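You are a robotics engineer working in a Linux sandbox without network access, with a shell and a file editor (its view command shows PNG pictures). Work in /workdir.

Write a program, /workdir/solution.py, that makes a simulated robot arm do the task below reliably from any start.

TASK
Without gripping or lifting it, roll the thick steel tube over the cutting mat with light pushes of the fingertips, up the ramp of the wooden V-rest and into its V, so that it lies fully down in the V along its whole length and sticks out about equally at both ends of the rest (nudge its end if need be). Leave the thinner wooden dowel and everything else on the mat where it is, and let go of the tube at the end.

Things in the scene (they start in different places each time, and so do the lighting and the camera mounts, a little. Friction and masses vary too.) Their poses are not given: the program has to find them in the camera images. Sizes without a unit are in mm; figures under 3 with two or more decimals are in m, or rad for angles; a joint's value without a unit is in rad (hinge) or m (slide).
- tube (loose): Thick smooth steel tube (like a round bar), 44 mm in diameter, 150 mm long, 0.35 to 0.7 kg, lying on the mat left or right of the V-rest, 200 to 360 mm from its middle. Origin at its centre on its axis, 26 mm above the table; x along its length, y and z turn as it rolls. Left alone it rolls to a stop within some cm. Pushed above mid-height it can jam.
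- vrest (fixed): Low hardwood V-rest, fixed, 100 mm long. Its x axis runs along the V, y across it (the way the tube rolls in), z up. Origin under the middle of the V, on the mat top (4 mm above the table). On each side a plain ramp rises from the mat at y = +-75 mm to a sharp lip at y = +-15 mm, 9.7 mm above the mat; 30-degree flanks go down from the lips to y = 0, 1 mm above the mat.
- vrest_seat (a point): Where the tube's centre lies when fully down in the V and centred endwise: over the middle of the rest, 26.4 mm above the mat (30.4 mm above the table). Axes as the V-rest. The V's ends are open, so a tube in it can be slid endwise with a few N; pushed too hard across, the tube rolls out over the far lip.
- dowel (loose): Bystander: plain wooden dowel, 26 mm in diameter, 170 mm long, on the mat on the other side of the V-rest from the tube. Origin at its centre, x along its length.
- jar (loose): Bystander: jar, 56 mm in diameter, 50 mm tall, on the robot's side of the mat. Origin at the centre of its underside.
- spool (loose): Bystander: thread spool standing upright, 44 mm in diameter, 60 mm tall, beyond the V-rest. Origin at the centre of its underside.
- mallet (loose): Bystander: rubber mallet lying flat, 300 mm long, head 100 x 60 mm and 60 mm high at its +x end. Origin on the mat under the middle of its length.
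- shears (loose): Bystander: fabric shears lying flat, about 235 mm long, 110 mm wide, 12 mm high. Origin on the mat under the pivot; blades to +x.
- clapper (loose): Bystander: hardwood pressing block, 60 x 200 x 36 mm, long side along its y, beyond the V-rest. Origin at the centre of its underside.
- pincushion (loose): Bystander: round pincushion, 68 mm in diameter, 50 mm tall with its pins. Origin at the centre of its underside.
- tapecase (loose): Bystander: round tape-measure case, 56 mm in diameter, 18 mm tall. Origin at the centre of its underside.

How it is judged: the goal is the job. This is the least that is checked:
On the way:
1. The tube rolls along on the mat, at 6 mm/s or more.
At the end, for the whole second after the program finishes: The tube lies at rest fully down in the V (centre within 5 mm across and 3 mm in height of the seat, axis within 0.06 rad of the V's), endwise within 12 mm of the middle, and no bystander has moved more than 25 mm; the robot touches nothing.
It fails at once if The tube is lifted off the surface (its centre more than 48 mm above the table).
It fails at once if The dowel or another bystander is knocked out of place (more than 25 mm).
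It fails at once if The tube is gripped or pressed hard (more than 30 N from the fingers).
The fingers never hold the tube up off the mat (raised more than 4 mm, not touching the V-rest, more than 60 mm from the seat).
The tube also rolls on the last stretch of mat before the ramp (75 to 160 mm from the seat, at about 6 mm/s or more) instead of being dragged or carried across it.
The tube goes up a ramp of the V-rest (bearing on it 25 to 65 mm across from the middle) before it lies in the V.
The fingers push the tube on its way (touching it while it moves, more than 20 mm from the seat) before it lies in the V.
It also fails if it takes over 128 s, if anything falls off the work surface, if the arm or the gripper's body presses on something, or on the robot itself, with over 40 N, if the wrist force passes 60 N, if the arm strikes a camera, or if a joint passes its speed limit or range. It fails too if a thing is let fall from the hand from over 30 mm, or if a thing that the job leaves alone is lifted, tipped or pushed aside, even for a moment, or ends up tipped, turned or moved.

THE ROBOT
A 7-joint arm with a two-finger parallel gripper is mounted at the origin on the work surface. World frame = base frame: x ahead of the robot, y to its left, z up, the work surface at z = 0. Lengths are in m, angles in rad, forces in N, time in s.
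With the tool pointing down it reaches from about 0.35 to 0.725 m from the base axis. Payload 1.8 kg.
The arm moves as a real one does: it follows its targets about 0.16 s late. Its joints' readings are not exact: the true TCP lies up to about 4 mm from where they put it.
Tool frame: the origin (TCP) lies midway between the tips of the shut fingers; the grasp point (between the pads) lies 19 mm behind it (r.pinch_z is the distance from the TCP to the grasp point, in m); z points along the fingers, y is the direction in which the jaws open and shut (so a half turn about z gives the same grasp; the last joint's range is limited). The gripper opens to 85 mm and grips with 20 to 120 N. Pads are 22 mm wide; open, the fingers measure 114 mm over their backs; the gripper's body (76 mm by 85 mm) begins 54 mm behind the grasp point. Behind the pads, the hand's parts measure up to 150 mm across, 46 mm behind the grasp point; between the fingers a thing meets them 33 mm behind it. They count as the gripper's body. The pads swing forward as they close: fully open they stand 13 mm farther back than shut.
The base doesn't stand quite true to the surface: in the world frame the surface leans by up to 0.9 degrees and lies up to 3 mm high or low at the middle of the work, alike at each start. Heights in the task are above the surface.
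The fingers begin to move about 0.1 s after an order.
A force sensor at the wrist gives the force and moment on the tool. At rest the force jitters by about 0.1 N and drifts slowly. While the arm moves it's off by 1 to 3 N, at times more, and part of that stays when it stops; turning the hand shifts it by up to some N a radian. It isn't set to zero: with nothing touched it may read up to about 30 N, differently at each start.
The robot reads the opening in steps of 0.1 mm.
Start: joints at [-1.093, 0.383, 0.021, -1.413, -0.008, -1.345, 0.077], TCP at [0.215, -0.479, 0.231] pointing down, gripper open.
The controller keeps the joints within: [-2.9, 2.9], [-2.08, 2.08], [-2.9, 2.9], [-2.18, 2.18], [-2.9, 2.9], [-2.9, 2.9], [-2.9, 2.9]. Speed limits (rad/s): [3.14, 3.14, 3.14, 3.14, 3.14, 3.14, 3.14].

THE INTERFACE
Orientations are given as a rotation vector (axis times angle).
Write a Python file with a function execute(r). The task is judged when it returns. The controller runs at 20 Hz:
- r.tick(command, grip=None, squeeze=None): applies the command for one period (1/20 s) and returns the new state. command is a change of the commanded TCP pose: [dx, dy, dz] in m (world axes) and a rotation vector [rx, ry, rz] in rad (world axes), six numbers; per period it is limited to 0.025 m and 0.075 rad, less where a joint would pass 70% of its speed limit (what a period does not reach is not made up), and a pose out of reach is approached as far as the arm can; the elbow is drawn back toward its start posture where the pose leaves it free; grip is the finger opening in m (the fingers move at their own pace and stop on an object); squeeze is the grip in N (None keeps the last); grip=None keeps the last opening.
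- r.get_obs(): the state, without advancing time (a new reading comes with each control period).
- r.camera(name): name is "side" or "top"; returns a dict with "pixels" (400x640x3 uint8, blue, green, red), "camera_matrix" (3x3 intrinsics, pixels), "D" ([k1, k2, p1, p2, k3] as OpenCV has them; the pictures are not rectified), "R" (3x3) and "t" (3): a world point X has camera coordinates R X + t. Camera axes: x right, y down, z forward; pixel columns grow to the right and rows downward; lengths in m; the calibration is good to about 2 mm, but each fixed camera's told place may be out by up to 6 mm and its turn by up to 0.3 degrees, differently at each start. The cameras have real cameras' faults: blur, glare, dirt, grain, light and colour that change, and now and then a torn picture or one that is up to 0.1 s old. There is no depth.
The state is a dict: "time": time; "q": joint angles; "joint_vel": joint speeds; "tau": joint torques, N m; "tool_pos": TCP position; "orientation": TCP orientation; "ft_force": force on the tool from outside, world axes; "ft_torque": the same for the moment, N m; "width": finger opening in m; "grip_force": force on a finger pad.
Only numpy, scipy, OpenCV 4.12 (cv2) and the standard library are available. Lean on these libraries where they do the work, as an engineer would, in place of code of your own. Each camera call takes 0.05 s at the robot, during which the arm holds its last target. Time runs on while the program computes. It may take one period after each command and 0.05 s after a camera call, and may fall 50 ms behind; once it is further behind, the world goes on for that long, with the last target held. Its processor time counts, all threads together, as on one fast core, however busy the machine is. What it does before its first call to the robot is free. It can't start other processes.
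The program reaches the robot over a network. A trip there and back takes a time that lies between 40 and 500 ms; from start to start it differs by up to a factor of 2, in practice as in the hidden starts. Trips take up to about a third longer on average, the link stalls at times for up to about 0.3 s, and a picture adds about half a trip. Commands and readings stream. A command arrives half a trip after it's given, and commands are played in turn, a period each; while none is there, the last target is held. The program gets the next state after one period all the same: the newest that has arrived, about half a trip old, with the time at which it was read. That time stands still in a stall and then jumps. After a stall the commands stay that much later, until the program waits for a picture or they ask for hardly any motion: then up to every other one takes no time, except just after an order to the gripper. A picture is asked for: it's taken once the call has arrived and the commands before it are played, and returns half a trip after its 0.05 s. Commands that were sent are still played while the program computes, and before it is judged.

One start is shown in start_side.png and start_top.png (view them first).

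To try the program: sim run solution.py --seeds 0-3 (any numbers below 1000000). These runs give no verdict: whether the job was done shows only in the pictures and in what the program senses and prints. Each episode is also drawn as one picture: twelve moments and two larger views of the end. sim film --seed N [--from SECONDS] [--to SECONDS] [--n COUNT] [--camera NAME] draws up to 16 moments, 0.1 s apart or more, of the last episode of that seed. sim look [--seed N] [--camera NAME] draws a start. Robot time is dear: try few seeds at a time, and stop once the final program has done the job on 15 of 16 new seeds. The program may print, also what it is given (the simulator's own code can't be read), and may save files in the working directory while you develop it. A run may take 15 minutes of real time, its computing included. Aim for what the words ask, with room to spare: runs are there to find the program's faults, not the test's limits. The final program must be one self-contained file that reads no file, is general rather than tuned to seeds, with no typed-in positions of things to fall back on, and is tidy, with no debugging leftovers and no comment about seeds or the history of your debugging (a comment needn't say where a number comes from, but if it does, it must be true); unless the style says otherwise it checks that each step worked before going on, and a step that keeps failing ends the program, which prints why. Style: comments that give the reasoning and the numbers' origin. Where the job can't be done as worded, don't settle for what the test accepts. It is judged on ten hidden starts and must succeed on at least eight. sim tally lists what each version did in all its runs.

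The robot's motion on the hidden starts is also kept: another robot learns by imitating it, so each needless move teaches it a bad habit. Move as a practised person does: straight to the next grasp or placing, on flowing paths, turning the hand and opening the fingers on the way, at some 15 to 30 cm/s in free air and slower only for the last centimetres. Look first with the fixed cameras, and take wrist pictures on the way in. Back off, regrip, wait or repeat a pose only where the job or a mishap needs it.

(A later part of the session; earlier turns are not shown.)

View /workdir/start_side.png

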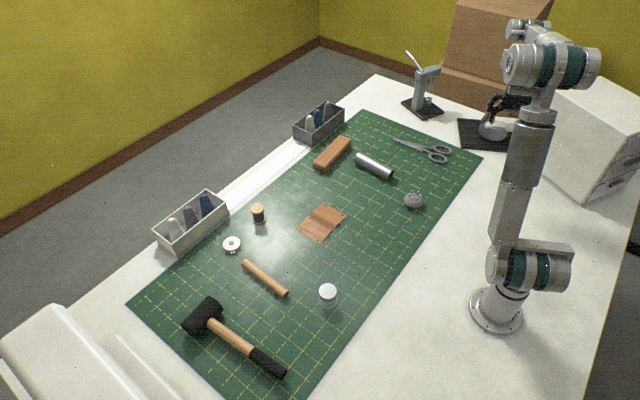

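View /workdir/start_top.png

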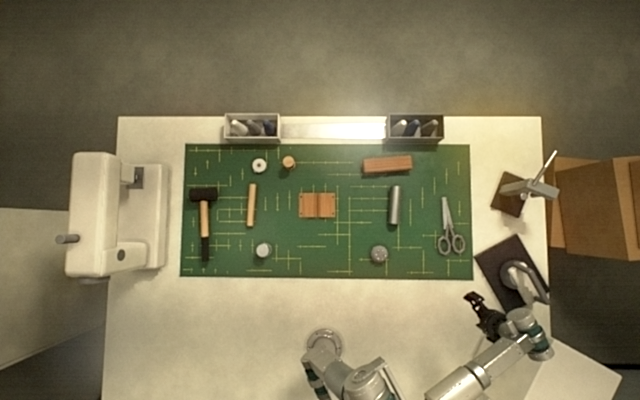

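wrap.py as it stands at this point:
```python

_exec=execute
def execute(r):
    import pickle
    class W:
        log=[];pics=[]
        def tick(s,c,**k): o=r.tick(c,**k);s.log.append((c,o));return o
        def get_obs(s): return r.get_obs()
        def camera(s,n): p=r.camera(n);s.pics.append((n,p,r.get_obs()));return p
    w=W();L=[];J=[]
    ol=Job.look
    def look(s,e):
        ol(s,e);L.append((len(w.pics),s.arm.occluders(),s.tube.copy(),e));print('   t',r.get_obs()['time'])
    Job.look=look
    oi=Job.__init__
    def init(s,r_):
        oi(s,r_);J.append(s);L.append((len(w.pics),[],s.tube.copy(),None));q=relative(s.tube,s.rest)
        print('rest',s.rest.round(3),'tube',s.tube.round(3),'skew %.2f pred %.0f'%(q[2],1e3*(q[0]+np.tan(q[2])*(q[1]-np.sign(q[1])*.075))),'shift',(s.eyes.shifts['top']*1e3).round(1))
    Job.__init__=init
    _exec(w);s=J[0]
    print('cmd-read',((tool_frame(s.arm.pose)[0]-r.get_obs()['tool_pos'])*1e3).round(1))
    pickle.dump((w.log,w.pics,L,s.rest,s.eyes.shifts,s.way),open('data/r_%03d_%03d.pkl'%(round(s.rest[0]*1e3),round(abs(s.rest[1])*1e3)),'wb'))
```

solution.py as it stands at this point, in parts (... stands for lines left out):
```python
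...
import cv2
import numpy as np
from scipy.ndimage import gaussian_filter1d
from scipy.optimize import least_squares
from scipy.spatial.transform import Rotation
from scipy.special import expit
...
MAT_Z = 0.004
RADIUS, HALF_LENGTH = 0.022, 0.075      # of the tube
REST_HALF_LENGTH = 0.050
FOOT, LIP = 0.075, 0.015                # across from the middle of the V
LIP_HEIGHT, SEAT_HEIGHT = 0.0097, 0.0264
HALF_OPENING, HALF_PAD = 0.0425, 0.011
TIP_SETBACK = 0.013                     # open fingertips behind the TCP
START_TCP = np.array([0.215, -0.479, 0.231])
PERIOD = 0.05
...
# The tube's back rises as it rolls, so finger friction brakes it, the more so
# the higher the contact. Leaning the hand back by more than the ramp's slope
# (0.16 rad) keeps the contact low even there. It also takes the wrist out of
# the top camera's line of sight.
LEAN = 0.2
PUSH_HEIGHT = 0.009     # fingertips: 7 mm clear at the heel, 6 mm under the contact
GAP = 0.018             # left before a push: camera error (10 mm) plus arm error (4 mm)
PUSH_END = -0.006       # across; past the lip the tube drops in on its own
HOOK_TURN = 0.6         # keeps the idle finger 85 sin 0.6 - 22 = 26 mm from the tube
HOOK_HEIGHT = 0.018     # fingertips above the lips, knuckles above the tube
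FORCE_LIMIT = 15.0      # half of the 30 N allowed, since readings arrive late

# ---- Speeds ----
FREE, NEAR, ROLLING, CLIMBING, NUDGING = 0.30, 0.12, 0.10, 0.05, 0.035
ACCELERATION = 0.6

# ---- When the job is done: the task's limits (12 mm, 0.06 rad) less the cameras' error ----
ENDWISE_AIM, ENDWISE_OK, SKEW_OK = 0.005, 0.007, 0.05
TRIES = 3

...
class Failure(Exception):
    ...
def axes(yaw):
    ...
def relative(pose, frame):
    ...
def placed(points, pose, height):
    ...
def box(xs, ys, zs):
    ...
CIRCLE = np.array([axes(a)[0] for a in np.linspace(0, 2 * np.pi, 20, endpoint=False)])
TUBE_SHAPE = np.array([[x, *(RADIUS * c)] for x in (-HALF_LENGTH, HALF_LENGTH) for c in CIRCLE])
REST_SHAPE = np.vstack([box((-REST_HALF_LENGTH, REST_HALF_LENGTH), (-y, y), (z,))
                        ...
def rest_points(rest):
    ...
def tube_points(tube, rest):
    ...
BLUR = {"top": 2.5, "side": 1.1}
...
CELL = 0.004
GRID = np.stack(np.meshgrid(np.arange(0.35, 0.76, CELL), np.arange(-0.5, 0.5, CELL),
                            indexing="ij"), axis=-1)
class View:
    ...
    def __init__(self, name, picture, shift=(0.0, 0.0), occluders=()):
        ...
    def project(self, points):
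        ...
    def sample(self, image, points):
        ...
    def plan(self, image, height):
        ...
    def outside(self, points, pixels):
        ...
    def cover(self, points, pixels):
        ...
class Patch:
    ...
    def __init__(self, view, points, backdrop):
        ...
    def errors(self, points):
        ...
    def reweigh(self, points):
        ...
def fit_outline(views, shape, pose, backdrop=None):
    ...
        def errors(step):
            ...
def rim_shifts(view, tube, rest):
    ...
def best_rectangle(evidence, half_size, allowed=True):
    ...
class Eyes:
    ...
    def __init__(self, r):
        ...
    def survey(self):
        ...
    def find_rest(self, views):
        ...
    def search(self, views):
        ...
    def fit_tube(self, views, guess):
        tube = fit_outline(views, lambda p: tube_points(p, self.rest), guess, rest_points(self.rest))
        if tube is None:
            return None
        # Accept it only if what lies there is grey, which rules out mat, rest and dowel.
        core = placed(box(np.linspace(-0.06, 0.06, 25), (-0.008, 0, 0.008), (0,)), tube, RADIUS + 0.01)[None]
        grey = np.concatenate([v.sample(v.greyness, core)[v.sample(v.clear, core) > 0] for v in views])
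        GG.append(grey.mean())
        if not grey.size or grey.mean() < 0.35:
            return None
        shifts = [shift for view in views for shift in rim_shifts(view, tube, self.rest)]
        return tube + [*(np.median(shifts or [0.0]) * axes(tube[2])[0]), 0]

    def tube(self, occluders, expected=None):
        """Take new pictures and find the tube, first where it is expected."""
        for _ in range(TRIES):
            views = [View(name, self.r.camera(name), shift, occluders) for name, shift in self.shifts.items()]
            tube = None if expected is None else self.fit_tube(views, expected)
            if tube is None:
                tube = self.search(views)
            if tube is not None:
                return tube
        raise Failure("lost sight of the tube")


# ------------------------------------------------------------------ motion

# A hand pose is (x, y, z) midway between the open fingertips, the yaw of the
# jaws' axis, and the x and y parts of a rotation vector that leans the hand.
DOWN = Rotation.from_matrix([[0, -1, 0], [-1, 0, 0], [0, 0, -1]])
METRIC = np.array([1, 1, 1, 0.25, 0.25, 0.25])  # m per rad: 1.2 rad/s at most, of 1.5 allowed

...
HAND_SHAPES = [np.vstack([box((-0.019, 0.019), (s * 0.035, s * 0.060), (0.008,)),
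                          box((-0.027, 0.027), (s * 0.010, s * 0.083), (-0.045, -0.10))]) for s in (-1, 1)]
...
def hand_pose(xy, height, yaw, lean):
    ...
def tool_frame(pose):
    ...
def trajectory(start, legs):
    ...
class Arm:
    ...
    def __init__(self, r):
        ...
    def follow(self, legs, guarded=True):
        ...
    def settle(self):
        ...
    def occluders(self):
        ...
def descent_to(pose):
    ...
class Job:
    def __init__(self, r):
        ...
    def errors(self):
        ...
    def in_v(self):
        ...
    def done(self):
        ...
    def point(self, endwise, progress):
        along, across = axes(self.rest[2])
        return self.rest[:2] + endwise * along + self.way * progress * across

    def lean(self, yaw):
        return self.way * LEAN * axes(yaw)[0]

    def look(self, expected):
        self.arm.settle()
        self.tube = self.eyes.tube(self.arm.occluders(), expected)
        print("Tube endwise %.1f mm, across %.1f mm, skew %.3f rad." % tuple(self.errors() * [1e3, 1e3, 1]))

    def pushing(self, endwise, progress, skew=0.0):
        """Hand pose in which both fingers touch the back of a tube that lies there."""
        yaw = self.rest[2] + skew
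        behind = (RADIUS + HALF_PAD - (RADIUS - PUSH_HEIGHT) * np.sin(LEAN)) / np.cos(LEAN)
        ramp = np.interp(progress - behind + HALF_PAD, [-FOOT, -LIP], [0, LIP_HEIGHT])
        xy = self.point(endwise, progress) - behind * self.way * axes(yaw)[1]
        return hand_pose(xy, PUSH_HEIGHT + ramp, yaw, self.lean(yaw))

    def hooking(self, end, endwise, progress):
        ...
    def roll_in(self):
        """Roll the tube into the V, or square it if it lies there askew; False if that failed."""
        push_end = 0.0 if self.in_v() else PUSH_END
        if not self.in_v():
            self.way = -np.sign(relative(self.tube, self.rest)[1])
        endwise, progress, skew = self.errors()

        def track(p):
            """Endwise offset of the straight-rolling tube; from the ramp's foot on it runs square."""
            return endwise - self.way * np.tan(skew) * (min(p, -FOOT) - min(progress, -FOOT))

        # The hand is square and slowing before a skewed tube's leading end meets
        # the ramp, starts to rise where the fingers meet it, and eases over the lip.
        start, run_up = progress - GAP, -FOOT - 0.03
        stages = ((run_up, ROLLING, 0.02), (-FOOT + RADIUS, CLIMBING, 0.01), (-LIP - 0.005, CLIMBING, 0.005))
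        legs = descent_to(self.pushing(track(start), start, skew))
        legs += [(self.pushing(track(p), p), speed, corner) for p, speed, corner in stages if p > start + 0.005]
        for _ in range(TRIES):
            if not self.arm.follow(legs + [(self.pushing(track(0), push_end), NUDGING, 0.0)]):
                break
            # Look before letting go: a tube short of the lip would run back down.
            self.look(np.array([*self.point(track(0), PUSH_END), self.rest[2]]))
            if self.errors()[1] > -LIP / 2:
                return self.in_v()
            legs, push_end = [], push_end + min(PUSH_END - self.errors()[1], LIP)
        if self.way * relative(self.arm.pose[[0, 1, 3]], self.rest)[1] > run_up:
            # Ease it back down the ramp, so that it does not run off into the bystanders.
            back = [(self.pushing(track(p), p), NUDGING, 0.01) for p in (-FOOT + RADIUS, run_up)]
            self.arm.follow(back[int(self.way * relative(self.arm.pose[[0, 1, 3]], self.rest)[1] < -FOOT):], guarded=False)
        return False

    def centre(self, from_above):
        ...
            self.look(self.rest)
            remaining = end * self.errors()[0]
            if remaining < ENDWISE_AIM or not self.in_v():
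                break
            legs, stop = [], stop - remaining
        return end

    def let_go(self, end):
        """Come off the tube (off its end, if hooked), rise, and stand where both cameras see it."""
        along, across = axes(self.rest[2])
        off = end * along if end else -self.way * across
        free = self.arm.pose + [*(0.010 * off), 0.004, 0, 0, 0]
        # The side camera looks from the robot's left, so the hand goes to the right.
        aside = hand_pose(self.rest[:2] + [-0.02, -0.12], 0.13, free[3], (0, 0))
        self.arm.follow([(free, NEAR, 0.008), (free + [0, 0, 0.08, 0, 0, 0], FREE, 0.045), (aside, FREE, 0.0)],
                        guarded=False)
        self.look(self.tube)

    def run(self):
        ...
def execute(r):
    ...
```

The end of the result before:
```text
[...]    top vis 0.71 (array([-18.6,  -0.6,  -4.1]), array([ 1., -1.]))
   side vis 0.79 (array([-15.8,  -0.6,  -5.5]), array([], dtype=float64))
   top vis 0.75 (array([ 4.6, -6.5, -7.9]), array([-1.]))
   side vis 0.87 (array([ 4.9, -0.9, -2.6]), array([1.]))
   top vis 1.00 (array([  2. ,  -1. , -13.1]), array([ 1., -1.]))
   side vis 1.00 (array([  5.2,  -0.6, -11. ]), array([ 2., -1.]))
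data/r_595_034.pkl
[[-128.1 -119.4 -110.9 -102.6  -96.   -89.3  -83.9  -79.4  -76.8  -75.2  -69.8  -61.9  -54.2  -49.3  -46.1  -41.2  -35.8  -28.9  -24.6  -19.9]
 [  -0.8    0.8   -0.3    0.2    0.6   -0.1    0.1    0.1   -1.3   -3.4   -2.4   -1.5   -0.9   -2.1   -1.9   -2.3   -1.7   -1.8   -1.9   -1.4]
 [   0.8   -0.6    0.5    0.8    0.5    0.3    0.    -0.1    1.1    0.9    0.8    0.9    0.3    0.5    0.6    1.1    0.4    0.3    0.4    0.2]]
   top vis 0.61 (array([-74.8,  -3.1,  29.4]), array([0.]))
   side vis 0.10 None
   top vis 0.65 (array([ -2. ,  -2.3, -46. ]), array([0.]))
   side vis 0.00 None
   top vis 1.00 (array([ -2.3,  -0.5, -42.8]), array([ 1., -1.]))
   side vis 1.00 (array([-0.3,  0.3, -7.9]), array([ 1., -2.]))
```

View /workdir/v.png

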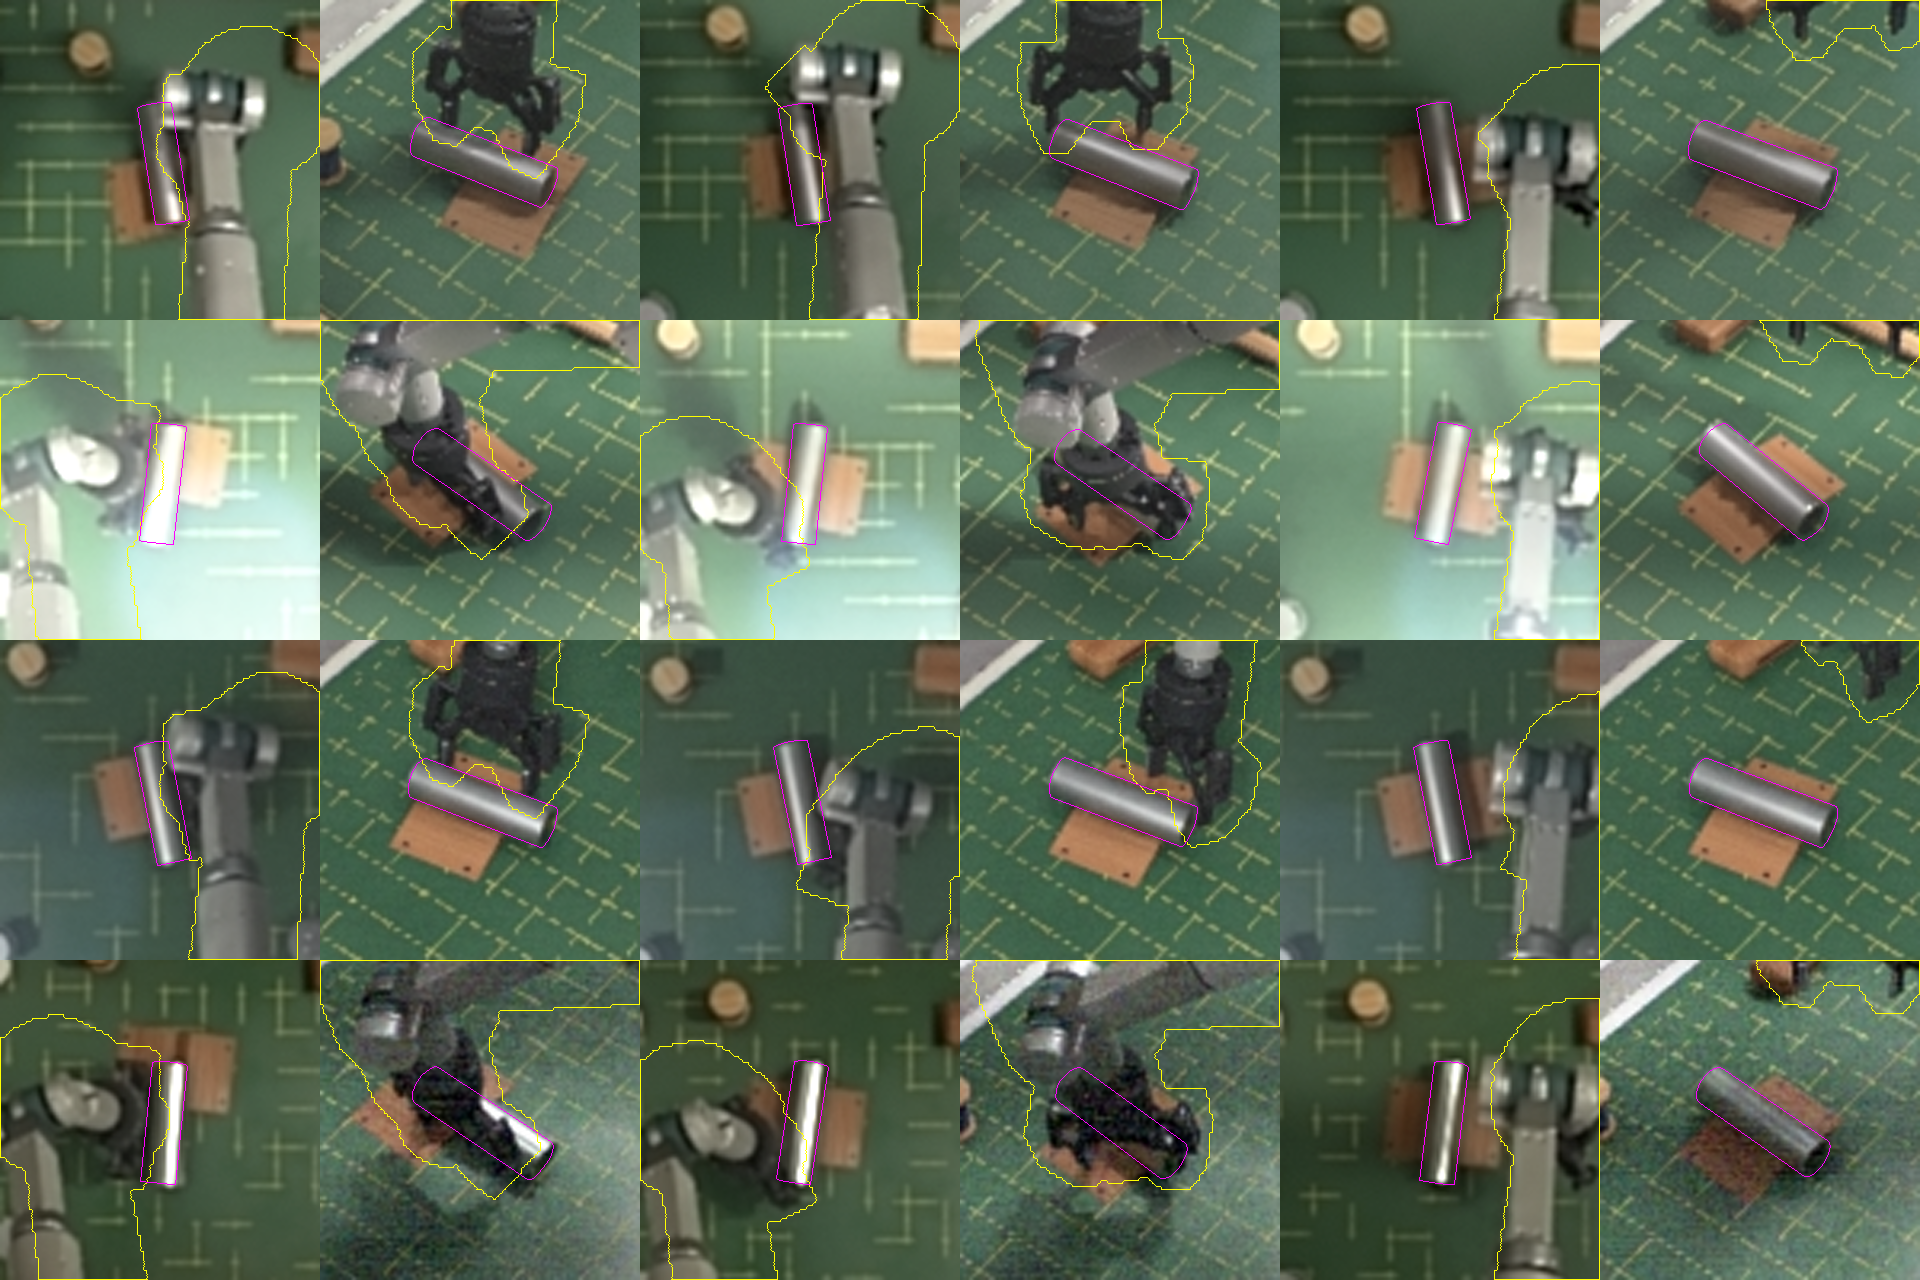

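```bash
cd /workdir; python3 - <<'E'
s=open('/workdir/solution.py').read()
def R(a,b):
    global s
    assert a in s,a
    s=s.replace(a,b,1)
def B(a,b,c):
    global s
    i=s.index(a);j=s.index(b,i) if b else len(s);s=s[:i]+c+s[j:]
R("GG=[]\n","");R("        GG.append(grey.mean())\n","")
R("rules out mat, rest and dowel.","rules out mat, rest and dowel\n        # (in sample pictures the steel scored about 0.8 and they mostly under 0.2).")
B("    def tube(self, occluders","# ------------------------------------------------------------------ motion",'''    def tube(self, cameras, occluders, expected):
        """The tube's pose in new pictures, near the expected one if any is given; None if unseen."""
        views = [View(name, self.r.camera(name), self.shifts[name], occluders) for name in cameras]
        return self.search(views) if expected is None else self.fit_tube(views, expected)


''')
R("FREE, NEAR, ROLLING, CLIMBING, NUDGING = 0.30, 0.12, 0.10, 0.05, 0.035","# At 0.05 m/s the tube's momentum is worth 0.2 mm of height, far too little to clear the far lip.\nFREE, NEAR, ROLLING, PUSHING, EASING = 0.30, 0.15, 0.10, 0.05, 0.035")
s=s.replace("CLIMBING","PUSHING").replace("NUDGING","EASING")
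R("PUSH_END = ","""# How far the tube's centre then lies ahead of the middle of the fingertips.
LEAD = (RADIUS + HALF_PAD - (RADIUS - PUSH_HEIGHT) * np.sin(LEAN)) / np.cos(LEAN)
PUSH_END = """)
R("        behind = (RADIUS + HALF_PAD - (RADIUS - PUSH_HEIGHT) * np.sin(LEAN)) / np.cos(LEAN)\n","")
R("progress - behind +","progress - LEAD +");R("- behind * self.way","- LEAD * self.way")
B("    def look(self","    def pushing",'''    def look(self, *guesses):
        """Find the tube from each guess in turn (None: anywhere), with new pictures each time."""
        self.arm.settle()
        # The side camera stands on the robot's left, where the hand hides the tube from it.
        cameras = ["top"] if self.arm.pose[1] > self.tube[1] and self.in_v() else ["top", "side"]
        for guess in guesses:
            tube = self.eyes.tube(cameras, self.arm.occluders(), guess)
            if tube is not None:
                self.tube = tube
                print("Tube endwise %.1f mm, across %.1f mm, skew %.3f rad." % tuple(self.errors() * [1e3, 1e3, 1]))
                return True
        return False

''')
R('''        # The side camera stands on the robot's left, where the hand hides the tube from it.
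        cameras = ["top"] if self.arm.pose[1] > self.tube[1] and self.in_v() else ["top", "side"]
''','''        # A hand on the left of the rest hides the tube from the side camera, which stands there too.
        cameras = ["top"] if relative(self.arm.pose, self.rest)[1] > 0 else ["top", "side"]
''')
B("        start, run_up = progress","    def let_go",'''        start, run_up, rise = progress - GAP, -FOOT - 0.03, -FOOT + LEAD - HALF_PAD
        stages = ((run_up, ROLLING, 0.02), (rise, PUSHING, 0.01), (-LIP - 0.005, PUSHING, 0.005))
        legs = descent_to(self.pushing(track(start), start, skew))
        legs += [(self.pushing(track(p), p), speed, corner) for p, speed, corner in stages if p > start + 0.005]
        expected = np.array([*self.point(track(0), PUSH_END), self.rest[2]])
        for _ in range(TRIES):
            if not self.arm.follow(legs + [(self.pushing(track(0), push_end), EASING, 0.0)]):
                break
            # Look before letting go: a tube short of the lip would run back down.
            if not self.look(expected, expected):
                return False
            if self.errors()[1] > -LIP / 2:
                return self.in_v()
            legs, push_end = [], push_end + min(PUSH_END - self.errors()[1], LIP)

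        # It won't go in: ease it back down the ramp, so that it does not run off.
        reached = self.way * relative(self.arm.pose, self.rest)[1] + LEAD
        if reached > run_up:
            back = [(self.pushing(track(p), p), EASING, 0.01) for p in (rise, run_up) if p < reached]
            self.arm.follow(back, guarded=False)
        return False

    def centre(self, from_above):
        """Draw the tube along the V by its long end; return which end that was."""
        endwise, progress, skew = self.errors()
        end = np.sign(endwise)
        clear = endwise + end * (HALF_LENGTH + GAP)
        axis = progress + end * self.way * skew * HALF_LENGTH
        if from_above:
            legs = descent_to(self.hooking(end, clear, axis))
        else:
            # Turn while running along behind the tube, then reach round its end.
            legs = [(self.hooking(end, clear, axis - RADIUS - GAP), NEAR, 0.015),
                    (self.hooking(end, clear, axis), NEAR, 0.008)]
        # Aim a little short: more can be added from here, less only from the other end.
        stop = HALF_LENGTH + 0.001
        legs.append((self.hooking(end, end * (stop + 0.01), 0.0), PUSHING, 0.005))
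        for _ in range(TRIES):
            if not (self.arm.follow(legs + [(self.hooking(end, end * stop, 0.0), EASING, 0.0)])
                    and self.look(self.rest, self.rest)):
                break
            remaining = end * self.errors()[0]
            if remaining < ENDWISE_AIM or not self.in_v():
                break
            legs, stop = [], stop - remaining
        return end

''')
R("        self.look(self.tube)\n","""        if not self.look(self.tube if self.in_v() else None, None, None):
            raise Failure("lost sight of the tube")
""")
R("        # The side camera looks from the robot's left, so the hand goes to the right.\n","        # 120 mm to the right the wrist, about 55 mm in radius, is out of both cameras' way.\n")
open('/workdir/solution.py','w').write(s)
s=open('/workdir/wrap.py').read()
s=s.replace("def look(s,e):","def look(s,*e):").replace("ol(s,e);","ok=ol(s,*e);").replace("print('   t',r.get_obs()['time'])","print('   t',r.get_obs()['time']);return ok")
open('/workdir/wrap.py','w').write(s)
E
cat solution.py; awk 'length>120' solution.py
```

```text
"""Roll the steel tube into the V-rest with the sides of the open fingers.

On the mat the tube rolls straight ahead wherever it is pushed, so it is not
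steered. The hand follows it and turns square to the V on the way; on the ramp
the tube leans back on the two fingertips, and they and the V square it up. If
it then sticks out unequally, one finger hooks round the long end and draws it
to the middle. The fingers stay fully open throughout.

Units are m, rad, s and N. A pose on the mat is (x, y, yaw), the yaw being that
of the tube's axis or of the V. Heights are above the mat unless named z.
"""
import cv2
import numpy as np
from scipy.ndimage import gaussian_filter1d
from scipy.optimize import least_squares
from scipy.spatial.transform import Rotation
from scipy.special import expit

# ---- Sizes from the task description ----
MAT_Z = 0.004
RADIUS, HALF_LENGTH = 0.022, 0.075      # of the tube
REST_HALF_LENGTH = 0.050
FOOT, LIP = 0.075, 0.015                # across from the middle of the V
LIP_HEIGHT, SEAT_HEIGHT = 0.0097, 0.0264
HALF_OPENING, HALF_PAD = 0.0425, 0.011
TIP_SETBACK = 0.013                     # open fingertips behind the TCP
START_TCP = np.array([0.215, -0.479, 0.231])
PERIOD = 0.05

# ---- How the tube is pushed ----
# The tube's back rises as it rolls, so finger friction brakes it, the more so
# the higher the contact. Leaning the hand back by more than the ramp's slope
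# (0.16 rad) keeps the contact low even there. It also takes the wrist out of
# the top camera's line of sight.
LEAN = 0.2
PUSH_HEIGHT = 0.009     # fingertips: 7 mm clear at the heel, 6 mm under the contact
GAP = 0.018             # left before a push: camera error (10 mm) plus arm error (4 mm)
# How far the tube's centre then lies ahead of the middle of the fingertips.
LEAD = (RADIUS + HALF_PAD - (RADIUS - PUSH_HEIGHT) * np.sin(LEAN)) / np.cos(LEAN)
PUSH_END = -0.006       # across; past the lip the tube drops in on its own
HOOK_TURN = 0.6         # keeps the idle finger 85 sin 0.6 - 22 = 26 mm from the tube
HOOK_HEIGHT = 0.018     # fingertips above the lips, knuckles above the tube
FORCE_LIMIT = 15.0      # half of the 30 N allowed, since readings arrive late

# ---- Speeds ----
# At 0.05 m/s the tube's momentum is worth 0.2 mm of height, far too little to clear the far lip.
FREE, NEAR, ROLLING, PUSHING, EASING = 0.30, 0.15, 0.10, 0.05, 0.035
ACCELERATION = 0.6

# ---- When the job is done: the task's limits (12 mm, 0.06 rad) less the cameras' error ----
ENDWISE_AIM, ENDWISE_OK, SKEW_OK = 0.005, 0.007, 0.05
TRIES = 3


class Failure(Exception):
    """A step went wrong and trying again did not help."""


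# ---------------------------------------------------------------- geometry

def axes(yaw):
    """Unit vectors along and across a thing with this yaw."""
    c, s = np.cos(yaw), np.sin(yaw)
    return np.array([c, s]), np.array([-s, c])


def relative(pose, frame):
    """Endwise offset, offset across and skew of a pose in a frame."""
    along, across = axes(frame[2])
    d = pose[:2] - frame[:2]
    return np.array([d @ along, d @ across, pose[2] - frame[2]])


def placed(points, pose, height):
    return Rotation.from_euler("z", pose[2]).apply(points) + [pose[0], pose[1], MAT_Z + height]


def box(xs, ys, zs):
    return np.array([[x, y, z] for x in xs for y in ys for z in zs], float)


CIRCLE = np.array([axes(a)[0] for a in np.linspace(0, 2 * np.pi, 20, endpoint=False)])
TUBE_SHAPE = np.array([[x, *(RADIUS * c)] for x in (-HALF_LENGTH, HALF_LENGTH) for c in CIRCLE])
REST_SHAPE = np.vstack([box((-REST_HALF_LENGTH, REST_HALF_LENGTH), (-y, y), (z,))
                        for y, z in ((FOOT, 0.0), (LIP, LIP_HEIGHT))])


def rest_points(rest):
    return placed(REST_SHAPE, rest, 0.0)


def tube_points(tube, rest):
    """Rims of the tube, at the height that the mat, ramp or V gives it there."""
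    height = np.interp(abs(relative(tube, rest)[1]), [0, LIP, FOOT],
                       [SEAT_HEIGHT, LIP_HEIGHT + RADIUS, RADIUS])
    return placed(TUBE_SHAPE, tube, height)


# ------------------------------------------------------------------ vision

# Colour is smeared more than brightness, most in the top camera (edge widths in pixels).
BLUR = {"top": 2.5, "side": 1.1}

# Plan-view grid over the part of the table that the arm can work on.
CELL = 0.004
GRID = np.stack(np.meshgrid(np.arange(0.35, 0.76, CELL), np.arange(-0.5, 0.5, CELL),
                            indexing="ij"), axis=-1)


class View:
    """One picture, reduced to colour without brightness.

    The steel's brightness runs from black to white and the mat has glare and
    shadows, but the steel is always grey, the mat green and the rest red-brown.
    """

    def __init__(self, name, picture, shift=(0.0, 0.0), occluders=()):
        self.name, self.picture = name, picture
        self.shift = np.array([*shift, 0.0])    # where this camera sees things, minus where they are
        self.clear = np.ones(picture["pixels"].shape[:2], np.uint8)
        for points in occluders:
            cv2.fillConvexPoly(self.clear, cv2.convexHull(self.project(points).round().astype(np.int32)), 0)
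        # Undo a warm or cold cast: in white light the mat is about as red as it is blue.
        on_mat = self.plan(self.clear, 0) > 0
        blue, _, red = np.median(self.plan(picture["pixels"], 0)[on_mat], axis=0) + 1
        gain = np.sqrt(blue / red)
        b, g, r = cv2.split((picture["pixels"] * [1 / gain, 1, gain]).astype(np.float32))
        self.colour = np.dstack([r - g, (r + g) / 2 - b])
        self.brightness = 0.114 * b + 0.587 * g + 0.299 * r
        smeared = cv2.GaussianBlur(self.brightness, (0, 0), BLUR[name])
        saturation = np.linalg.norm(self.colour, axis=-1) / (smeared + 5)
        # 1 for pure grey, 0 for the mat and anything more colourful.
        self.greyness = np.maximum(1 - saturation / np.median(self.plan(saturation, 0)[on_mat]), 0)

    def project(self, points):
        p = self.picture
        return cv2.projectPoints(points.reshape(-1, 3) + self.shift, cv2.Rodrigues(p["R"])[0],
                                 p["t"], p["camera_matrix"], p["D"])[0][:, 0]

    def sample(self, image, points):
        """The image's values where a 2-D array of points appears."""
        uv = self.project(points).reshape(*points.shape[:2], 2).astype(np.float32)
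        return cv2.remap(image, uv, None, cv2.INTER_LINEAR)

    def plan(self, image, height):
        """The image on the grid, true to scale for things at this height."""
        return self.sample(image, np.dstack([GRID, np.full(GRID.shape[:2], MAT_Z + height)]))

    def outside(self, points, pixels):
        """How far the pixels lie outside the outline of a convex body (negative inside)."""
        uv = self.project(points)
        hull = uv[cv2.convexHull(uv.astype(np.float32), returnPoints=False)[:, 0]]
        edges = np.roll(hull, -1, axis=0) - hull
        normals = edges[:, ::-1] * [1, -1] / np.linalg.norm(edges, axis=1, keepdims=True)
        return (pixels @ normals.T - (normals * hull).sum(axis=1)).max(axis=-1)

    def cover(self, points, pixels):
        """Share of each pixel that the body covers, with an edge about a pixel wide."""
        return expit(-self.outside(points, pixels) / 0.45)


class Patch:
    """The colours on and round a body, explained as body, backdrop and mat.

    Each material's colour grows with the pixel's brightness, so that a shadow
    on the mat is not mistaken for grey steel. What is brighter than most of the
    mat (grid lines, glare) gets a colour of its own.
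    """

    def __init__(self, view, points, backdrop):
        self.view = view
        uv = view.project(points)
        low = np.maximum(uv.min(axis=0) - 10, 0).astype(int)
        high = np.minimum(uv.max(axis=0) + 10, view.clear.shape[::-1]).astype(int)
        window = np.s_[low[1]:high[1], low[0]:high[0]]
        self.pixels = np.dstack(np.mgrid[window][::-1])
        distance, clear = view.outside(points, self.pixels), view.clear[window] > 0
        self.visible = clear[distance < 0].mean()
        self.used = clear & (distance < 7)
        self.colour = view.colour[window][self.used]
        self.light = view.brightness[window] / 100
        self.shade = np.minimum(self.light, np.median(self.light[clear]) if clear.any() else 0)
        self.glare = (self.pixels[self.used] - uv.mean(axis=0)) / 30     # a slope across the patch
        self.backdrop = np.zeros(clear.shape) if backdrop is None else view.cover(backdrop, self.pixels)
        self.weights = np.ones((len(self.colour), 1))

    def errors(self, points):
        """Colour left unexplained with the body at these points."""
        body = self.view.cover(points, self.pixels)
        mat, backdrop = (1 - body) * (1 - self.backdrop), (1 - body) * self.backdrop
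        layers = np.dstack([body * self.light, mat * self.shade, mat * (self.light - self.shade),
                            backdrop * self.light, backdrop])
        layers = cv2.GaussianBlur(layers, (0, 0), BLUR[self.view.name])
        layers = np.column_stack([layers[self.used], self.glare])
        colours = np.linalg.lstsq(layers * self.weights, self.colour * self.weights, rcond=1e-3)[0]
        return self.colour - layers @ colours

    def reweigh(self, points):
        """Discount dirt and neighbours (Cauchy weights), and a noisy or smeared view as a whole."""
        size = np.linalg.norm(self.errors(points), axis=1, keepdims=True)
        self.weights = 1 / np.hypot(size, 2 * np.median(size) + 2) / np.sqrt(BLUR[self.view.name])


def fit_outline(views, shape, pose, backdrop=None):
    """Refine a pose until shape(pose) matches the pictures; None if no view shows a quarter of it."""
    for _ in range(4):
        patches = [Patch(v, shape(pose), backdrop) for v in views]
        patches = [p for p in patches if p.visible > 0.25]
        if not patches:
            return None
        for patch in patches:
            patch.reweigh(shape(pose))
        start, reach = pose, np.array([0.02, 0.02, 0.2])    # about the patch's margin

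        def errors(step):
            points = shape(start + step * reach)
            return np.concatenate([(p.errors(points) * p.weights).ravel() for p in patches] + [step])

        step = least_squares(errors, np.zeros(3), bounds=(-1, 1), max_nfev=5, ftol=1e-3).x
        pose = start + step * reach
        if np.abs(step).max() < 0.03:
            break
    return pose


def rim_shifts(view, tube, rest):
    """For each end in clear view, how far along the tube its rim lies from where the pose has it.

    The surface looks alike all along the tube, so the rim is where the picture
    departs most steeply from the stretch just inside it. This uses brightness,
    which is sharp, and so places an end better than the colour fit can.
    """
    centre = tube_points(tube, rest).mean(axis=0)
    along, across = (np.r_[a, 0] for a in axes(tube[2]))
    eye = -view.picture["R"].T @ view.picture["t"] - centre
    angles = np.arctan2(eye[2], eye @ across) + np.linspace(-0.9, 0.9, 15)     # the side facing the camera
    girth = RADIUS * (np.outer(np.cos(angles), across) + np.outer(np.sin(angles), [0, 0, 1]))
    beyond = np.arange(-25, 19) * 0.001
    shifts = []
    for end in (1, -1):
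        points = centre + end * (HALF_LENGTH + beyond[:, None, None]) * along + girth
        strip = view.sample(view.picture["pixels"], points).astype(float)
        if view.sample(view.clear, points).mean(axis=1).min() > 0.7:
            change = np.linalg.norm(strip - np.median(strip[beyond < -0.012], axis=0), axis=-1).mean(axis=1)
            slope = gaussian_filter1d(change, 1.5, order=1) * np.exp(-0.5 * (beyond / 0.015) ** 2)
            shifts.append(end * beyond[slope.argmax()])
    return shifts


def best_rectangle(evidence, half_size, allowed=True):
    """Pose of the rectangle on the grid that stands out most from a 20 mm border round it."""
    offsets = np.moveaxis(np.mgrid[-28:29, -28:29], 0, -1) * CELL
    candidates = []
    for yaw in np.linspace(-0.5, 0.5, 11):
        distance = (np.abs(offsets @ np.transpose(axes(yaw))) - half_size).max(axis=-1)
        inside, border = distance < 0, (distance >= 0) & (distance < 0.02)
        kernel = inside / inside.sum() - border / border.sum()
        score = np.where(allowed, cv2.filter2D(evidence.astype(np.float32), -1, kernel), -np.inf)
        cell = np.unravel_index(score.argmax(), score.shape)
        candidates.append((score[cell], *GRID[cell], yaw))
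    return np.array(max(candidates)[1:])


class Eyes:
    """Finds the rest once, and the tube as often as asked."""

    def __init__(self, r):
        self.r = r
        self.rest = None
        self.shifts = {}

    def survey(self):
        """Find the rest and return the tube's pose, from the same pair of pictures."""
        for _ in range(TRIES):
            pictures = {name: self.r.camera(name) for name in BLUR}
            if self.find_rest([View(name, p) for name, p in pictures.items()]):
                tube = self.search([View(name, p, self.shifts[name]) for name, p in pictures.items()])
                if tube is not None:
                    return tube
        raise Failure("cannot find the " + ("V-rest" if self.rest is None else "tube"))

    def find_rest(self, views):
        redness = sum(v.plan(v.colour[..., 0], LIP_HEIGHT / 2) for v in views)
        guess = best_rectangle(redness, (REST_HALF_LENGTH, FOOT))
        poses = [fit_outline([v], rest_points, guess) for v in views]
        # Each camera may be out by 12 mm (6 mm and 0.3 degrees); more means a spoilt picture.
        if any(p is None for p in poses) or np.any(np.abs(poses[0] - poses[1]) > [0.024, 0.024, 0.06]):
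            return False
        # Their mean is the best guess. Shifting both cameras onto it takes their
        # errors out of all that is later measured from the rest.
        self.rest = np.mean(poses, axis=0)
        self.shifts = {v.name: p[:2] - self.rest[:2] for v, p in zip(views, poses)}
        return True

    def search(self, views):
        """The tube is the only grey bar in the lane that leads to the rest."""
        grey = sum(v.plan(v.greyness * v.clear, RADIUS) for v in views)
        seen = sum(v.plan(v.clear, RADIUS) for v in views) + 1e-6
        offset = GRID - self.rest[:2]
        # It starts up to 360 mm from the rest; the shears and mallet lie farther out.
        lane = (np.linalg.norm(offset, axis=-1) < 0.38) & (np.abs(offset[..., 0]) < 0.11)
        return self.fit_tube(views, best_rectangle(grey / seen, (HALF_LENGTH, RADIUS), lane))

    def fit_tube(self, views, guess):
        tube = fit_outline(views, lambda p: tube_points(p, self.rest), guess, rest_points(self.rest))
        if tube is None:
            return None
        # Accept it only if what lies there is grey, which rules out mat, rest and dowel
        # (in sample pictures the steel scored about 0.8 and they mostly under 0.2).
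        core = placed(box(np.linspace(-0.06, 0.06, 25), (-0.008, 0, 0.008), (0,)), tube, RADIUS + 0.01)[None]
        grey = np.concatenate([v.sample(v.greyness, core)[v.sample(v.clear, core) > 0] for v in views])
        if not grey.size or grey.mean() < 0.35:
            return None
        shifts = [shift for view in views for shift in rim_shifts(view, tube, self.rest)]
        return tube + [*(np.median(shifts or [0.0]) * axes(tube[2])[0]), 0]

    def tube(self, cameras, occluders, expected):
        """The tube's pose in new pictures, near the expected one if any is given; None if unseen."""
        views = [View(name, self.r.camera(name), self.shifts[name], occluders) for name in cameras]
        return self.search(views) if expected is None else self.fit_tube(views, expected)


# ------------------------------------------------------------------ motion

# A hand pose is (x, y, z) midway between the open fingertips, the yaw of the
# jaws' axis, and the x and y parts of a rotation vector that leans the hand.
DOWN = Rotation.from_matrix([[0, -1, 0], [-1, 0, 0], [0, 0, -1]])
METRIC = np.array([1, 1, 1, 0.25, 0.25, 0.25])  # m per rad: 1.2 rad/s at most, of 1.5 allowed

# Bodies in the tool frame, measured from the fingertips, that hold the fingers,
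# the knuckles, the gripper's body and the wrist with some 8 mm to spare.
HAND_SHAPES = [np.vstack([box((-0.019, 0.019), (s * 0.035, s * 0.060), (0.008,)),
                          box((-0.027, 0.027), (s * 0.010, s * 0.083), (-0.045, -0.10))]) for s in (-1, 1)]
HAND_SHAPES += [np.array([[*(radius * c), -z] for z in span for c in CIRCLE])
                for radius, span in ((0.050, (0.055, 0.25)), (0.072, (0.24, 0.33)))]


def hand_pose(xy, height, yaw, lean):
    # The mat as the arm's readings have it, from touching it at four places
    # (within 0.2 mm of this plane). The base leans alike at each start.
    mat_z = 0.0052 + 0.0087 * (xy[0] - 0.55) + 0.0008 * xy[1]
    return np.array([*xy, mat_z + height, yaw, *lean])


def tool_frame(pose):
    rotation = Rotation.from_rotvec([*pose[4:], 0]) * Rotation.from_euler("z", pose[3]) * DOWN
    return pose[:3] + rotation.apply([0, 0, TIP_SETBACK]), rotation


def trajectory(start, legs):
    """One hand pose per period along legs of (pose, speed, radius of the corner at that pose)."""
    corners = [start * METRIC] + [leg[0] * METRIC for leg in legs]
    u = np.linspace(0, 1, 40)[:, None]
    points, limits = [corners[0]], [legs[0][1]]
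    for before, corner, after, leg, following in zip(corners, corners[1:], corners[2:], legs, legs[1:]):
        a, b = (corner + (p - corner) * min(0.5, leg[2] / (np.linalg.norm(p - corner) + 1e-9))
                for p in (before, after))
        points += list((1 - u) ** 2 * a + 2 * u * (1 - u) * corner + u ** 2 * b)
        limits += list(np.linspace(leg[1], following[1], len(u)))
    points, limits = np.array(points + [corners[-1]]), limits + [legs[-1][1]]

    length = np.r_[0, np.cumsum(np.linalg.norm(np.diff(points, axis=0), axis=1))]
    s, ds = np.linspace(0, length[-1], max(int(length[-1] / 0.001), 10), retstep=True)
    path = np.column_stack([np.interp(s, length, column) for column in points.T])
    # Bound the acceleration round corners and along the path, from rest to rest.
    curvature = np.linalg.norm(np.gradient(np.gradient(path, ds, axis=0), ds, axis=0), axis=1)
    v2 = np.minimum(np.interp(s, length, limits) ** 2, ACCELERATION / (curvature + 1e-9))
    v2[[0, -1]] = 0
    gain = 2 * ACCELERATION * s
    v2 = np.minimum.accumulate(v2 - gain) + gain
    v2 = np.minimum.accumulate((v2 + gain)[::-1])[::-1] - gain
    v = np.sqrt(np.maximum(v2, 0))
    t = np.r_[0, np.cumsum(2 * ds / (v[1:] + v[:-1]))]
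    ticks = np.linspace(0, t[-1], int(t[-1] / PERIOD) + 2)[1:]
    return np.column_stack([np.interp(ticks, t, column) for column in path.T]) / METRIC


class Arm:
    """Keeps track of the commanded hand pose and watches the wrist force."""

    def __init__(self, r):
        self.r = r
        state = r.get_obs()
        rotation = Rotation.from_rotvec(state["orientation"])
        lean_x, lean_y, yaw = (rotation * DOWN.inv()).as_rotvec()
        # Commands count from the stated start; the first readings lie 5 mm off it.
        tips = START_TCP - rotation.apply([0, 0, TIP_SETBACK])
        self.pose = np.array([*tips, yaw, lean_x, lean_y])
        self.force_zero = state["ft_force"]

    def follow(self, legs, guarded=True):
        """Move through the legs without stopping; False if cut short by a hard contact."""
        for pose in trajectory(self.pose, legs):
            (p0, r0), (p1, r1) = tool_frame(self.pose), tool_frame(pose)
            state = self.r.tick(np.r_[p1 - p0, (r1 * r0.inv()).as_rotvec()])
            self.pose = pose
            if guarded and np.linalg.norm(state["ft_force"] - self.force_zero) > FORCE_LIMIT:
                print("Stopped: the fingers met too much resistance.")
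                return False
        return True

    def settle(self):
        """Let the arm, 0.16 s behind its target, catch up before a picture."""
        for _ in range(3):
            self.r.tick(np.zeros(6))

    def occluders(self):
        """Convex bodies that hold the hand, the wrist and the forearm."""
        rotation = tool_frame(self.pose)[1]
        bodies = [self.pose[:3] + rotation.apply(shape) for shape in HAND_SHAPES]
        wrist = bodies[-1].mean(axis=0)
        elbow = wrist * [0.4, 0.4, 1] + [0, 0, 0.15]    # the forearm rises back towards the base
        ring = np.column_stack([0.045 * CIRCLE, np.zeros(len(CIRCLE))])
        return bodies + [np.vstack([wrist + ring, elbow + ring])]


# -------------------------------------------------------------------- task

def descent_to(pose):
    """Legs that come down on a pose from above the tallest bystander (60 mm)."""
    return [(pose + [0, 0, 0.11, 0, 0, 0], FREE, 0.07),
            (pose + [0, 0, 0.03, 0, 0, 0], FREE, 0.0),
            (pose, NEAR, 0.010)]


class Job:
    def __init__(self, r):
        self.eyes = Eyes(r)
        self.tube = self.eyes.survey()
        self.rest = self.eyes.rest
        self.arm = Arm(r)
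        self.way = 1.0          # +1 if the tube rolls in along the rest's y axis, -1 if against it

    def errors(self):
        """The tube's endwise offset, its progress across (negative before the seat) and its skew."""
        return relative(self.tube, self.rest) * [1, self.way, 1]

    def in_v(self):
        return abs(self.errors()[1]) < LIP / 2

    def done(self):
        """A free tube that lies square between the lips can only be at the bottom."""
        endwise, _, skew = self.errors()
        return self.in_v() and abs(endwise) < ENDWISE_OK and abs(skew) < SKEW_OK

    def point(self, endwise, progress):
        along, across = axes(self.rest[2])
        return self.rest[:2] + endwise * along + self.way * progress * across

    def lean(self, yaw):
        return self.way * LEAN * axes(yaw)[0]

    def look(self, *guesses):
        """Find the tube from each guess in turn (None: anywhere), with new pictures each time."""
        self.arm.settle()
        # A hand on the left of the rest hides the tube from the side camera, which stands there too.
        cameras = ["top"] if relative(self.arm.pose, self.rest)[1] > 0 else ["top", "side"]
        for guess in guesses:
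            tube = self.eyes.tube(cameras, self.arm.occluders(), guess)
            if tube is not None:
                self.tube = tube
                print("Tube endwise %.1f mm, across %.1f mm, skew %.3f rad." % tuple(self.errors() * [1e3, 1e3, 1]))
                return True
        return False

    def pushing(self, endwise, progress, skew=0.0):
        """Hand pose in which both fingers touch the back of a tube that lies there."""
        yaw = self.rest[2] + skew
        ramp = np.interp(progress - LEAD + HALF_PAD, [-FOOT, -LIP], [0, LIP_HEIGHT])
        xy = self.point(endwise, progress) - LEAD * self.way * axes(yaw)[1]
        return hand_pose(xy, PUSH_HEIGHT + ramp, yaw, self.lean(yaw))

    def hooking(self, end, endwise, progress):
        """Hand pose with one pad's inner edge at that point, for the tube's end (+1 or -1).

        The hand is turned so that the other finger stays beside the tube. A hook
        needs less reach at the far end than a push with shut fingers would.
        """
        yaw = self.rest[2] + end * self.way * HOOK_TURN
        jaws, forward = axes(yaw)
        edge = end * HALF_OPENING * jaws + self.way * HALF_PAD * forward
        return hand_pose(self.point(endwise, progress) - edge, HOOK_HEIGHT, yaw, self.lean(self.rest[2]))

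    def roll_in(self):
        """Roll the tube into the V, or square it if it lies there askew; False if that failed."""
        push_end = 0.0 if self.in_v() else PUSH_END
        if not self.in_v():
            self.way = -np.sign(relative(self.tube, self.rest)[1])
        endwise, progress, skew = self.errors()

        def track(p):
            """Endwise offset of the straight-rolling tube; from the ramp's foot on it runs square."""
            return endwise - self.way * np.tan(skew) * (min(p, -FOOT) - min(progress, -FOOT))

        # The hand is square and slowing before a skewed tube's leading end meets
        # the ramp, starts to rise where the fingers meet it, and eases over the lip.
        start, run_up, rise = progress - GAP, -FOOT - 0.03, -FOOT + LEAD - HALF_PAD
        stages = ((run_up, ROLLING, 0.02), (rise, PUSHING, 0.01), (-LIP - 0.005, PUSHING, 0.005))
        legs = descent_to(self.pushing(track(start), start, skew))
        legs += [(self.pushing(track(p), p), speed, corner) for p, speed, corner in stages if p > start + 0.005]
        expected = np.array([*self.point(track(0), PUSH_END), self.rest[2]])
        for _ in range(TRIES):
            if not self.arm.follow(legs + [(self.pushing(track(0), push_end), EASING, 0.0)]):
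                break
            # Look before letting go: a tube short of the lip would run back down.
            if not self.look(expected, expected):
                return False
            if self.errors()[1] > -LIP / 2:
                return self.in_v()
            legs, push_end = [], push_end + min(PUSH_END - self.errors()[1], LIP)

        # It won't go in: ease it back down the ramp, so that it does not run off.
        reached = self.way * relative(self.arm.pose, self.rest)[1] + LEAD
        if reached > run_up:
            back = [(self.pushing(track(p), p), EASING, 0.01) for p in (rise, run_up) if p < reached]
            self.arm.follow(back, guarded=False)
        return False

    def centre(self, from_above):
        """Draw the tube along the V by its long end; return which end that was."""
        endwise, progress, skew = self.errors()
        end = np.sign(endwise)
        clear = endwise + end * (HALF_LENGTH + GAP)
        axis = progress + end * self.way * skew * HALF_LENGTH
        if from_above:
            legs = descent_to(self.hooking(end, clear, axis))
        else:
            # Turn while running along behind the tube, then reach round its end.
            legs = [(self.hooking(end, clear, axis - RADIUS - GAP), NEAR, 0.015),
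                    (self.hooking(end, clear, axis), NEAR, 0.008)]
        # Aim a little short: more can be added from here, less only from the other end.
        stop = HALF_LENGTH + 0.001
        legs.append((self.hooking(end, end * (stop + 0.01), 0.0), PUSHING, 0.005))
        for _ in range(TRIES):
            if not (self.arm.follow(legs + [(self.hooking(end, end * stop, 0.0), EASING, 0.0)])
                    and self.look(self.rest, self.rest)):
                break
            remaining = end * self.errors()[0]
            if remaining < ENDWISE_AIM or not self.in_v():
                break
            legs, stop = [], stop - remaining
        return end

    def let_go(self, end):
        """Come off the tube (off its end, if hooked), rise, and stand where both cameras see it."""
        along, across = axes(self.rest[2])
        off = end * along if end else -self.way * across
        free = self.arm.pose + [*(0.010 * off), 0.004, 0, 0, 0]
        # 120 mm to the right the wrist, about 55 mm in radius, is out of both cameras' way.
        aside = hand_pose(self.rest[:2] + [-0.02, -0.12], 0.13, free[3], (0, 0))
        self.arm.follow([(free, NEAR, 0.008), (free + [0, 0, 0.08, 0, 0, 0], FREE, 0.045), (aside, FREE, 0.0)],
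                        guarded=False)
        if not self.look(self.tube if self.in_v() else None, None, None):
            raise Failure("lost sight of the tube")

    def run(self):
        for _ in range(TRIES):
            end = 0.0
            if self.in_v() and abs(self.errors()[0]) > ENDWISE_AIM:
                end = self.centre(from_above=True)
            elif self.roll_in() and abs(self.errors()[0]) > ENDWISE_AIM:
                end = self.centre(from_above=False)
            self.let_go(end)
            if self.done():
                return
        raise Failure("the tube is still not seated and centred after %d tries" % TRIES)


def execute(r):
    try:
        Job(r).run()
        print("The tube lies centred in the V.")
    except Failure as failure:
        print("Giving up:", failure)
```

```bash
cd /workdir; python3 - <<'E'
s=open('/workdir/solution.py').read()
def R(a,b):
    global s
    assert a in s,a
    s=s.replace(a,b,1)
R("        push_end = 0.0 if self.in_v() else PUSH_END\n        if not self.in_v():\n            self.way = -np.sign(relative(self.tube, self.rest)[1])\n",
"        if self.in_v():\n            push_ends = PUSH_ENDS[1:]\n        else:\n            push_ends = PUSH_ENDS\n            self.way = -np.sign(relative(self.tube, self.rest)[1])\n")
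R("self.point(track(0), PUSH_END), self.rest[2]])\n        for _ in range(TRIES):","self.point(track(0), PUSH_ENDS[0]), self.rest[2]])\n        for push_end in push_ends:")
R("            legs, push_end = [], push_end + min(PUSH_END - self.errors()[1], LIP)\n","            legs = []\n")
R("PUSH_END = -0.006       # across; past the lip the tube drops in on its own\n","""# Where the push ends, across from the seat: 9 mm past the lip, where the tube drops in
# on its own, and further only if it is seen to fall short. All are well before the far lip.
PUSH_ENDS = (-0.006, 0.0, 0.006)
""")
R("# left before a push: camera error (10 mm) plus arm error (4 mm)","# left before a push: more than the cameras' 12 mm and the arm's 4 mm of error")
R("# Each camera may be out by 12 mm (6 mm and 0.3 degrees); more means a spoilt picture.","# Each camera may be out by 12 mm (6 mm and 0.3 degrees at 1.2 m), so if\n        # they differ by more than twice that, a picture is spoilt.")
R("# Colour is smeared more than brightness, most in the top camera (edge widths in pixels).","# Colour is smeared more than brightness: Gaussian widths in pixels, fitted to sample pictures.")
R("# the knuckles, the gripper's body and the wrist with some 8 mm to spare.","# the knuckles and the gripper's body (stated sizes plus a margin) and the wrist\n# (judged from pictures). They only serve to mask the hand out of the pictures.")
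R("One picture, reduced to colour without brightness.","One picture, split into colour and brightness, with the arm masked out.")
R("# How far the tube's centre then lies ahead of the middle of the fingertips.","# How far the centre of a tube being pushed lies ahead of the middle of the fingertips.")
R("# ---- When the job is done: the task's limits (12 mm, 0.06 rad) less the cameras' error ----\n","# ---- When the job is done ----\n# Nudge if out by more than the aim; accept inside the task's 12 mm and 0.06 rad, with a margin.\n")
open('/workdir/solution.py','w').write(s)
E
cat > fa.py <<'E'

PUSH_ENDS=(-0.022,-0.014,-0.006)
_c=Job.centre
def centre(s,from_above):
    if not from_above: return 0.
    return _c(s,from_above)
Job.centre=centre
E
cat > fb.py <<'E'

_f=Arm.follow;_n=[0]
def follow(s,legs,guarded=True):
    _n[0]+=1
    if _n[0]==1:
        _f(s,legs[:-2]+[((legs[-3][0]+legs[-2][0])/2,.05,0)]);print('injected block');return False
    return _f(s,legs,guarded)
Arm.follow=follow
E
cat solution.py fa.py wrap.py > ta.py; cat solution.py fb.py wrap.py > tb.py; sim run ta.py --seeds 103; sim run tb.py --seeds 102
```

```text
seed 103: ran (19.42 s, 0.84 s of it while the program computed)
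  peaks (forces smoothed over 0.04 s; joint_speed as a share of its limit): {'wrist_N': 3.64, 'joint_speed': 0.4}
  printed:
    rest [ 0.558 -0.02   0.146] tube [0.589 0.264 0.036] skew -0.11 pred 51 shift [1.8 2.8]
    Tube endwise 60.7 mm, across -25.5 mm, skew -0.039 rad.
       t 9.7583
    Tube endwise 62.3 mm, across -25.7 mm, skew -0.042 rad.
       t 10.825
       t 12.4083
       t 17.9667
    Giving up: lost sight of the tube
    cmd-read [-0.5 -0.3 -0.5]
seed 103 drawn, picture: /workdir/pics/film_18_103.png
1 run
seed 102: ran (21.48 s, 0.91 s of it while the program computed)
  peaks (forces smoothed over 0.04 s; joint_speed as a share of its limit): {'wrist_N': 41.75, 'joint_speed': 0.72}
  printed:
    rest [ 0.554  0.005 -0.08 ] tube [ 0.604 -0.301 -0.011] skew 0.07 pred 59 shift [0.4 7. ]
    injected block
    Tube endwise 104.2 mm, across -233.9 mm, skew 0.582 rad.
       t 12.8583
    Stopped: the fingers met too much resistance.
       t 20.05
    Giving up: lost sight of the tube
    cmd-read [-0.2 -0.3 -0.1]
seed 102 drawn, picture: /workdir/pics/film_19_102.png
1 run
```

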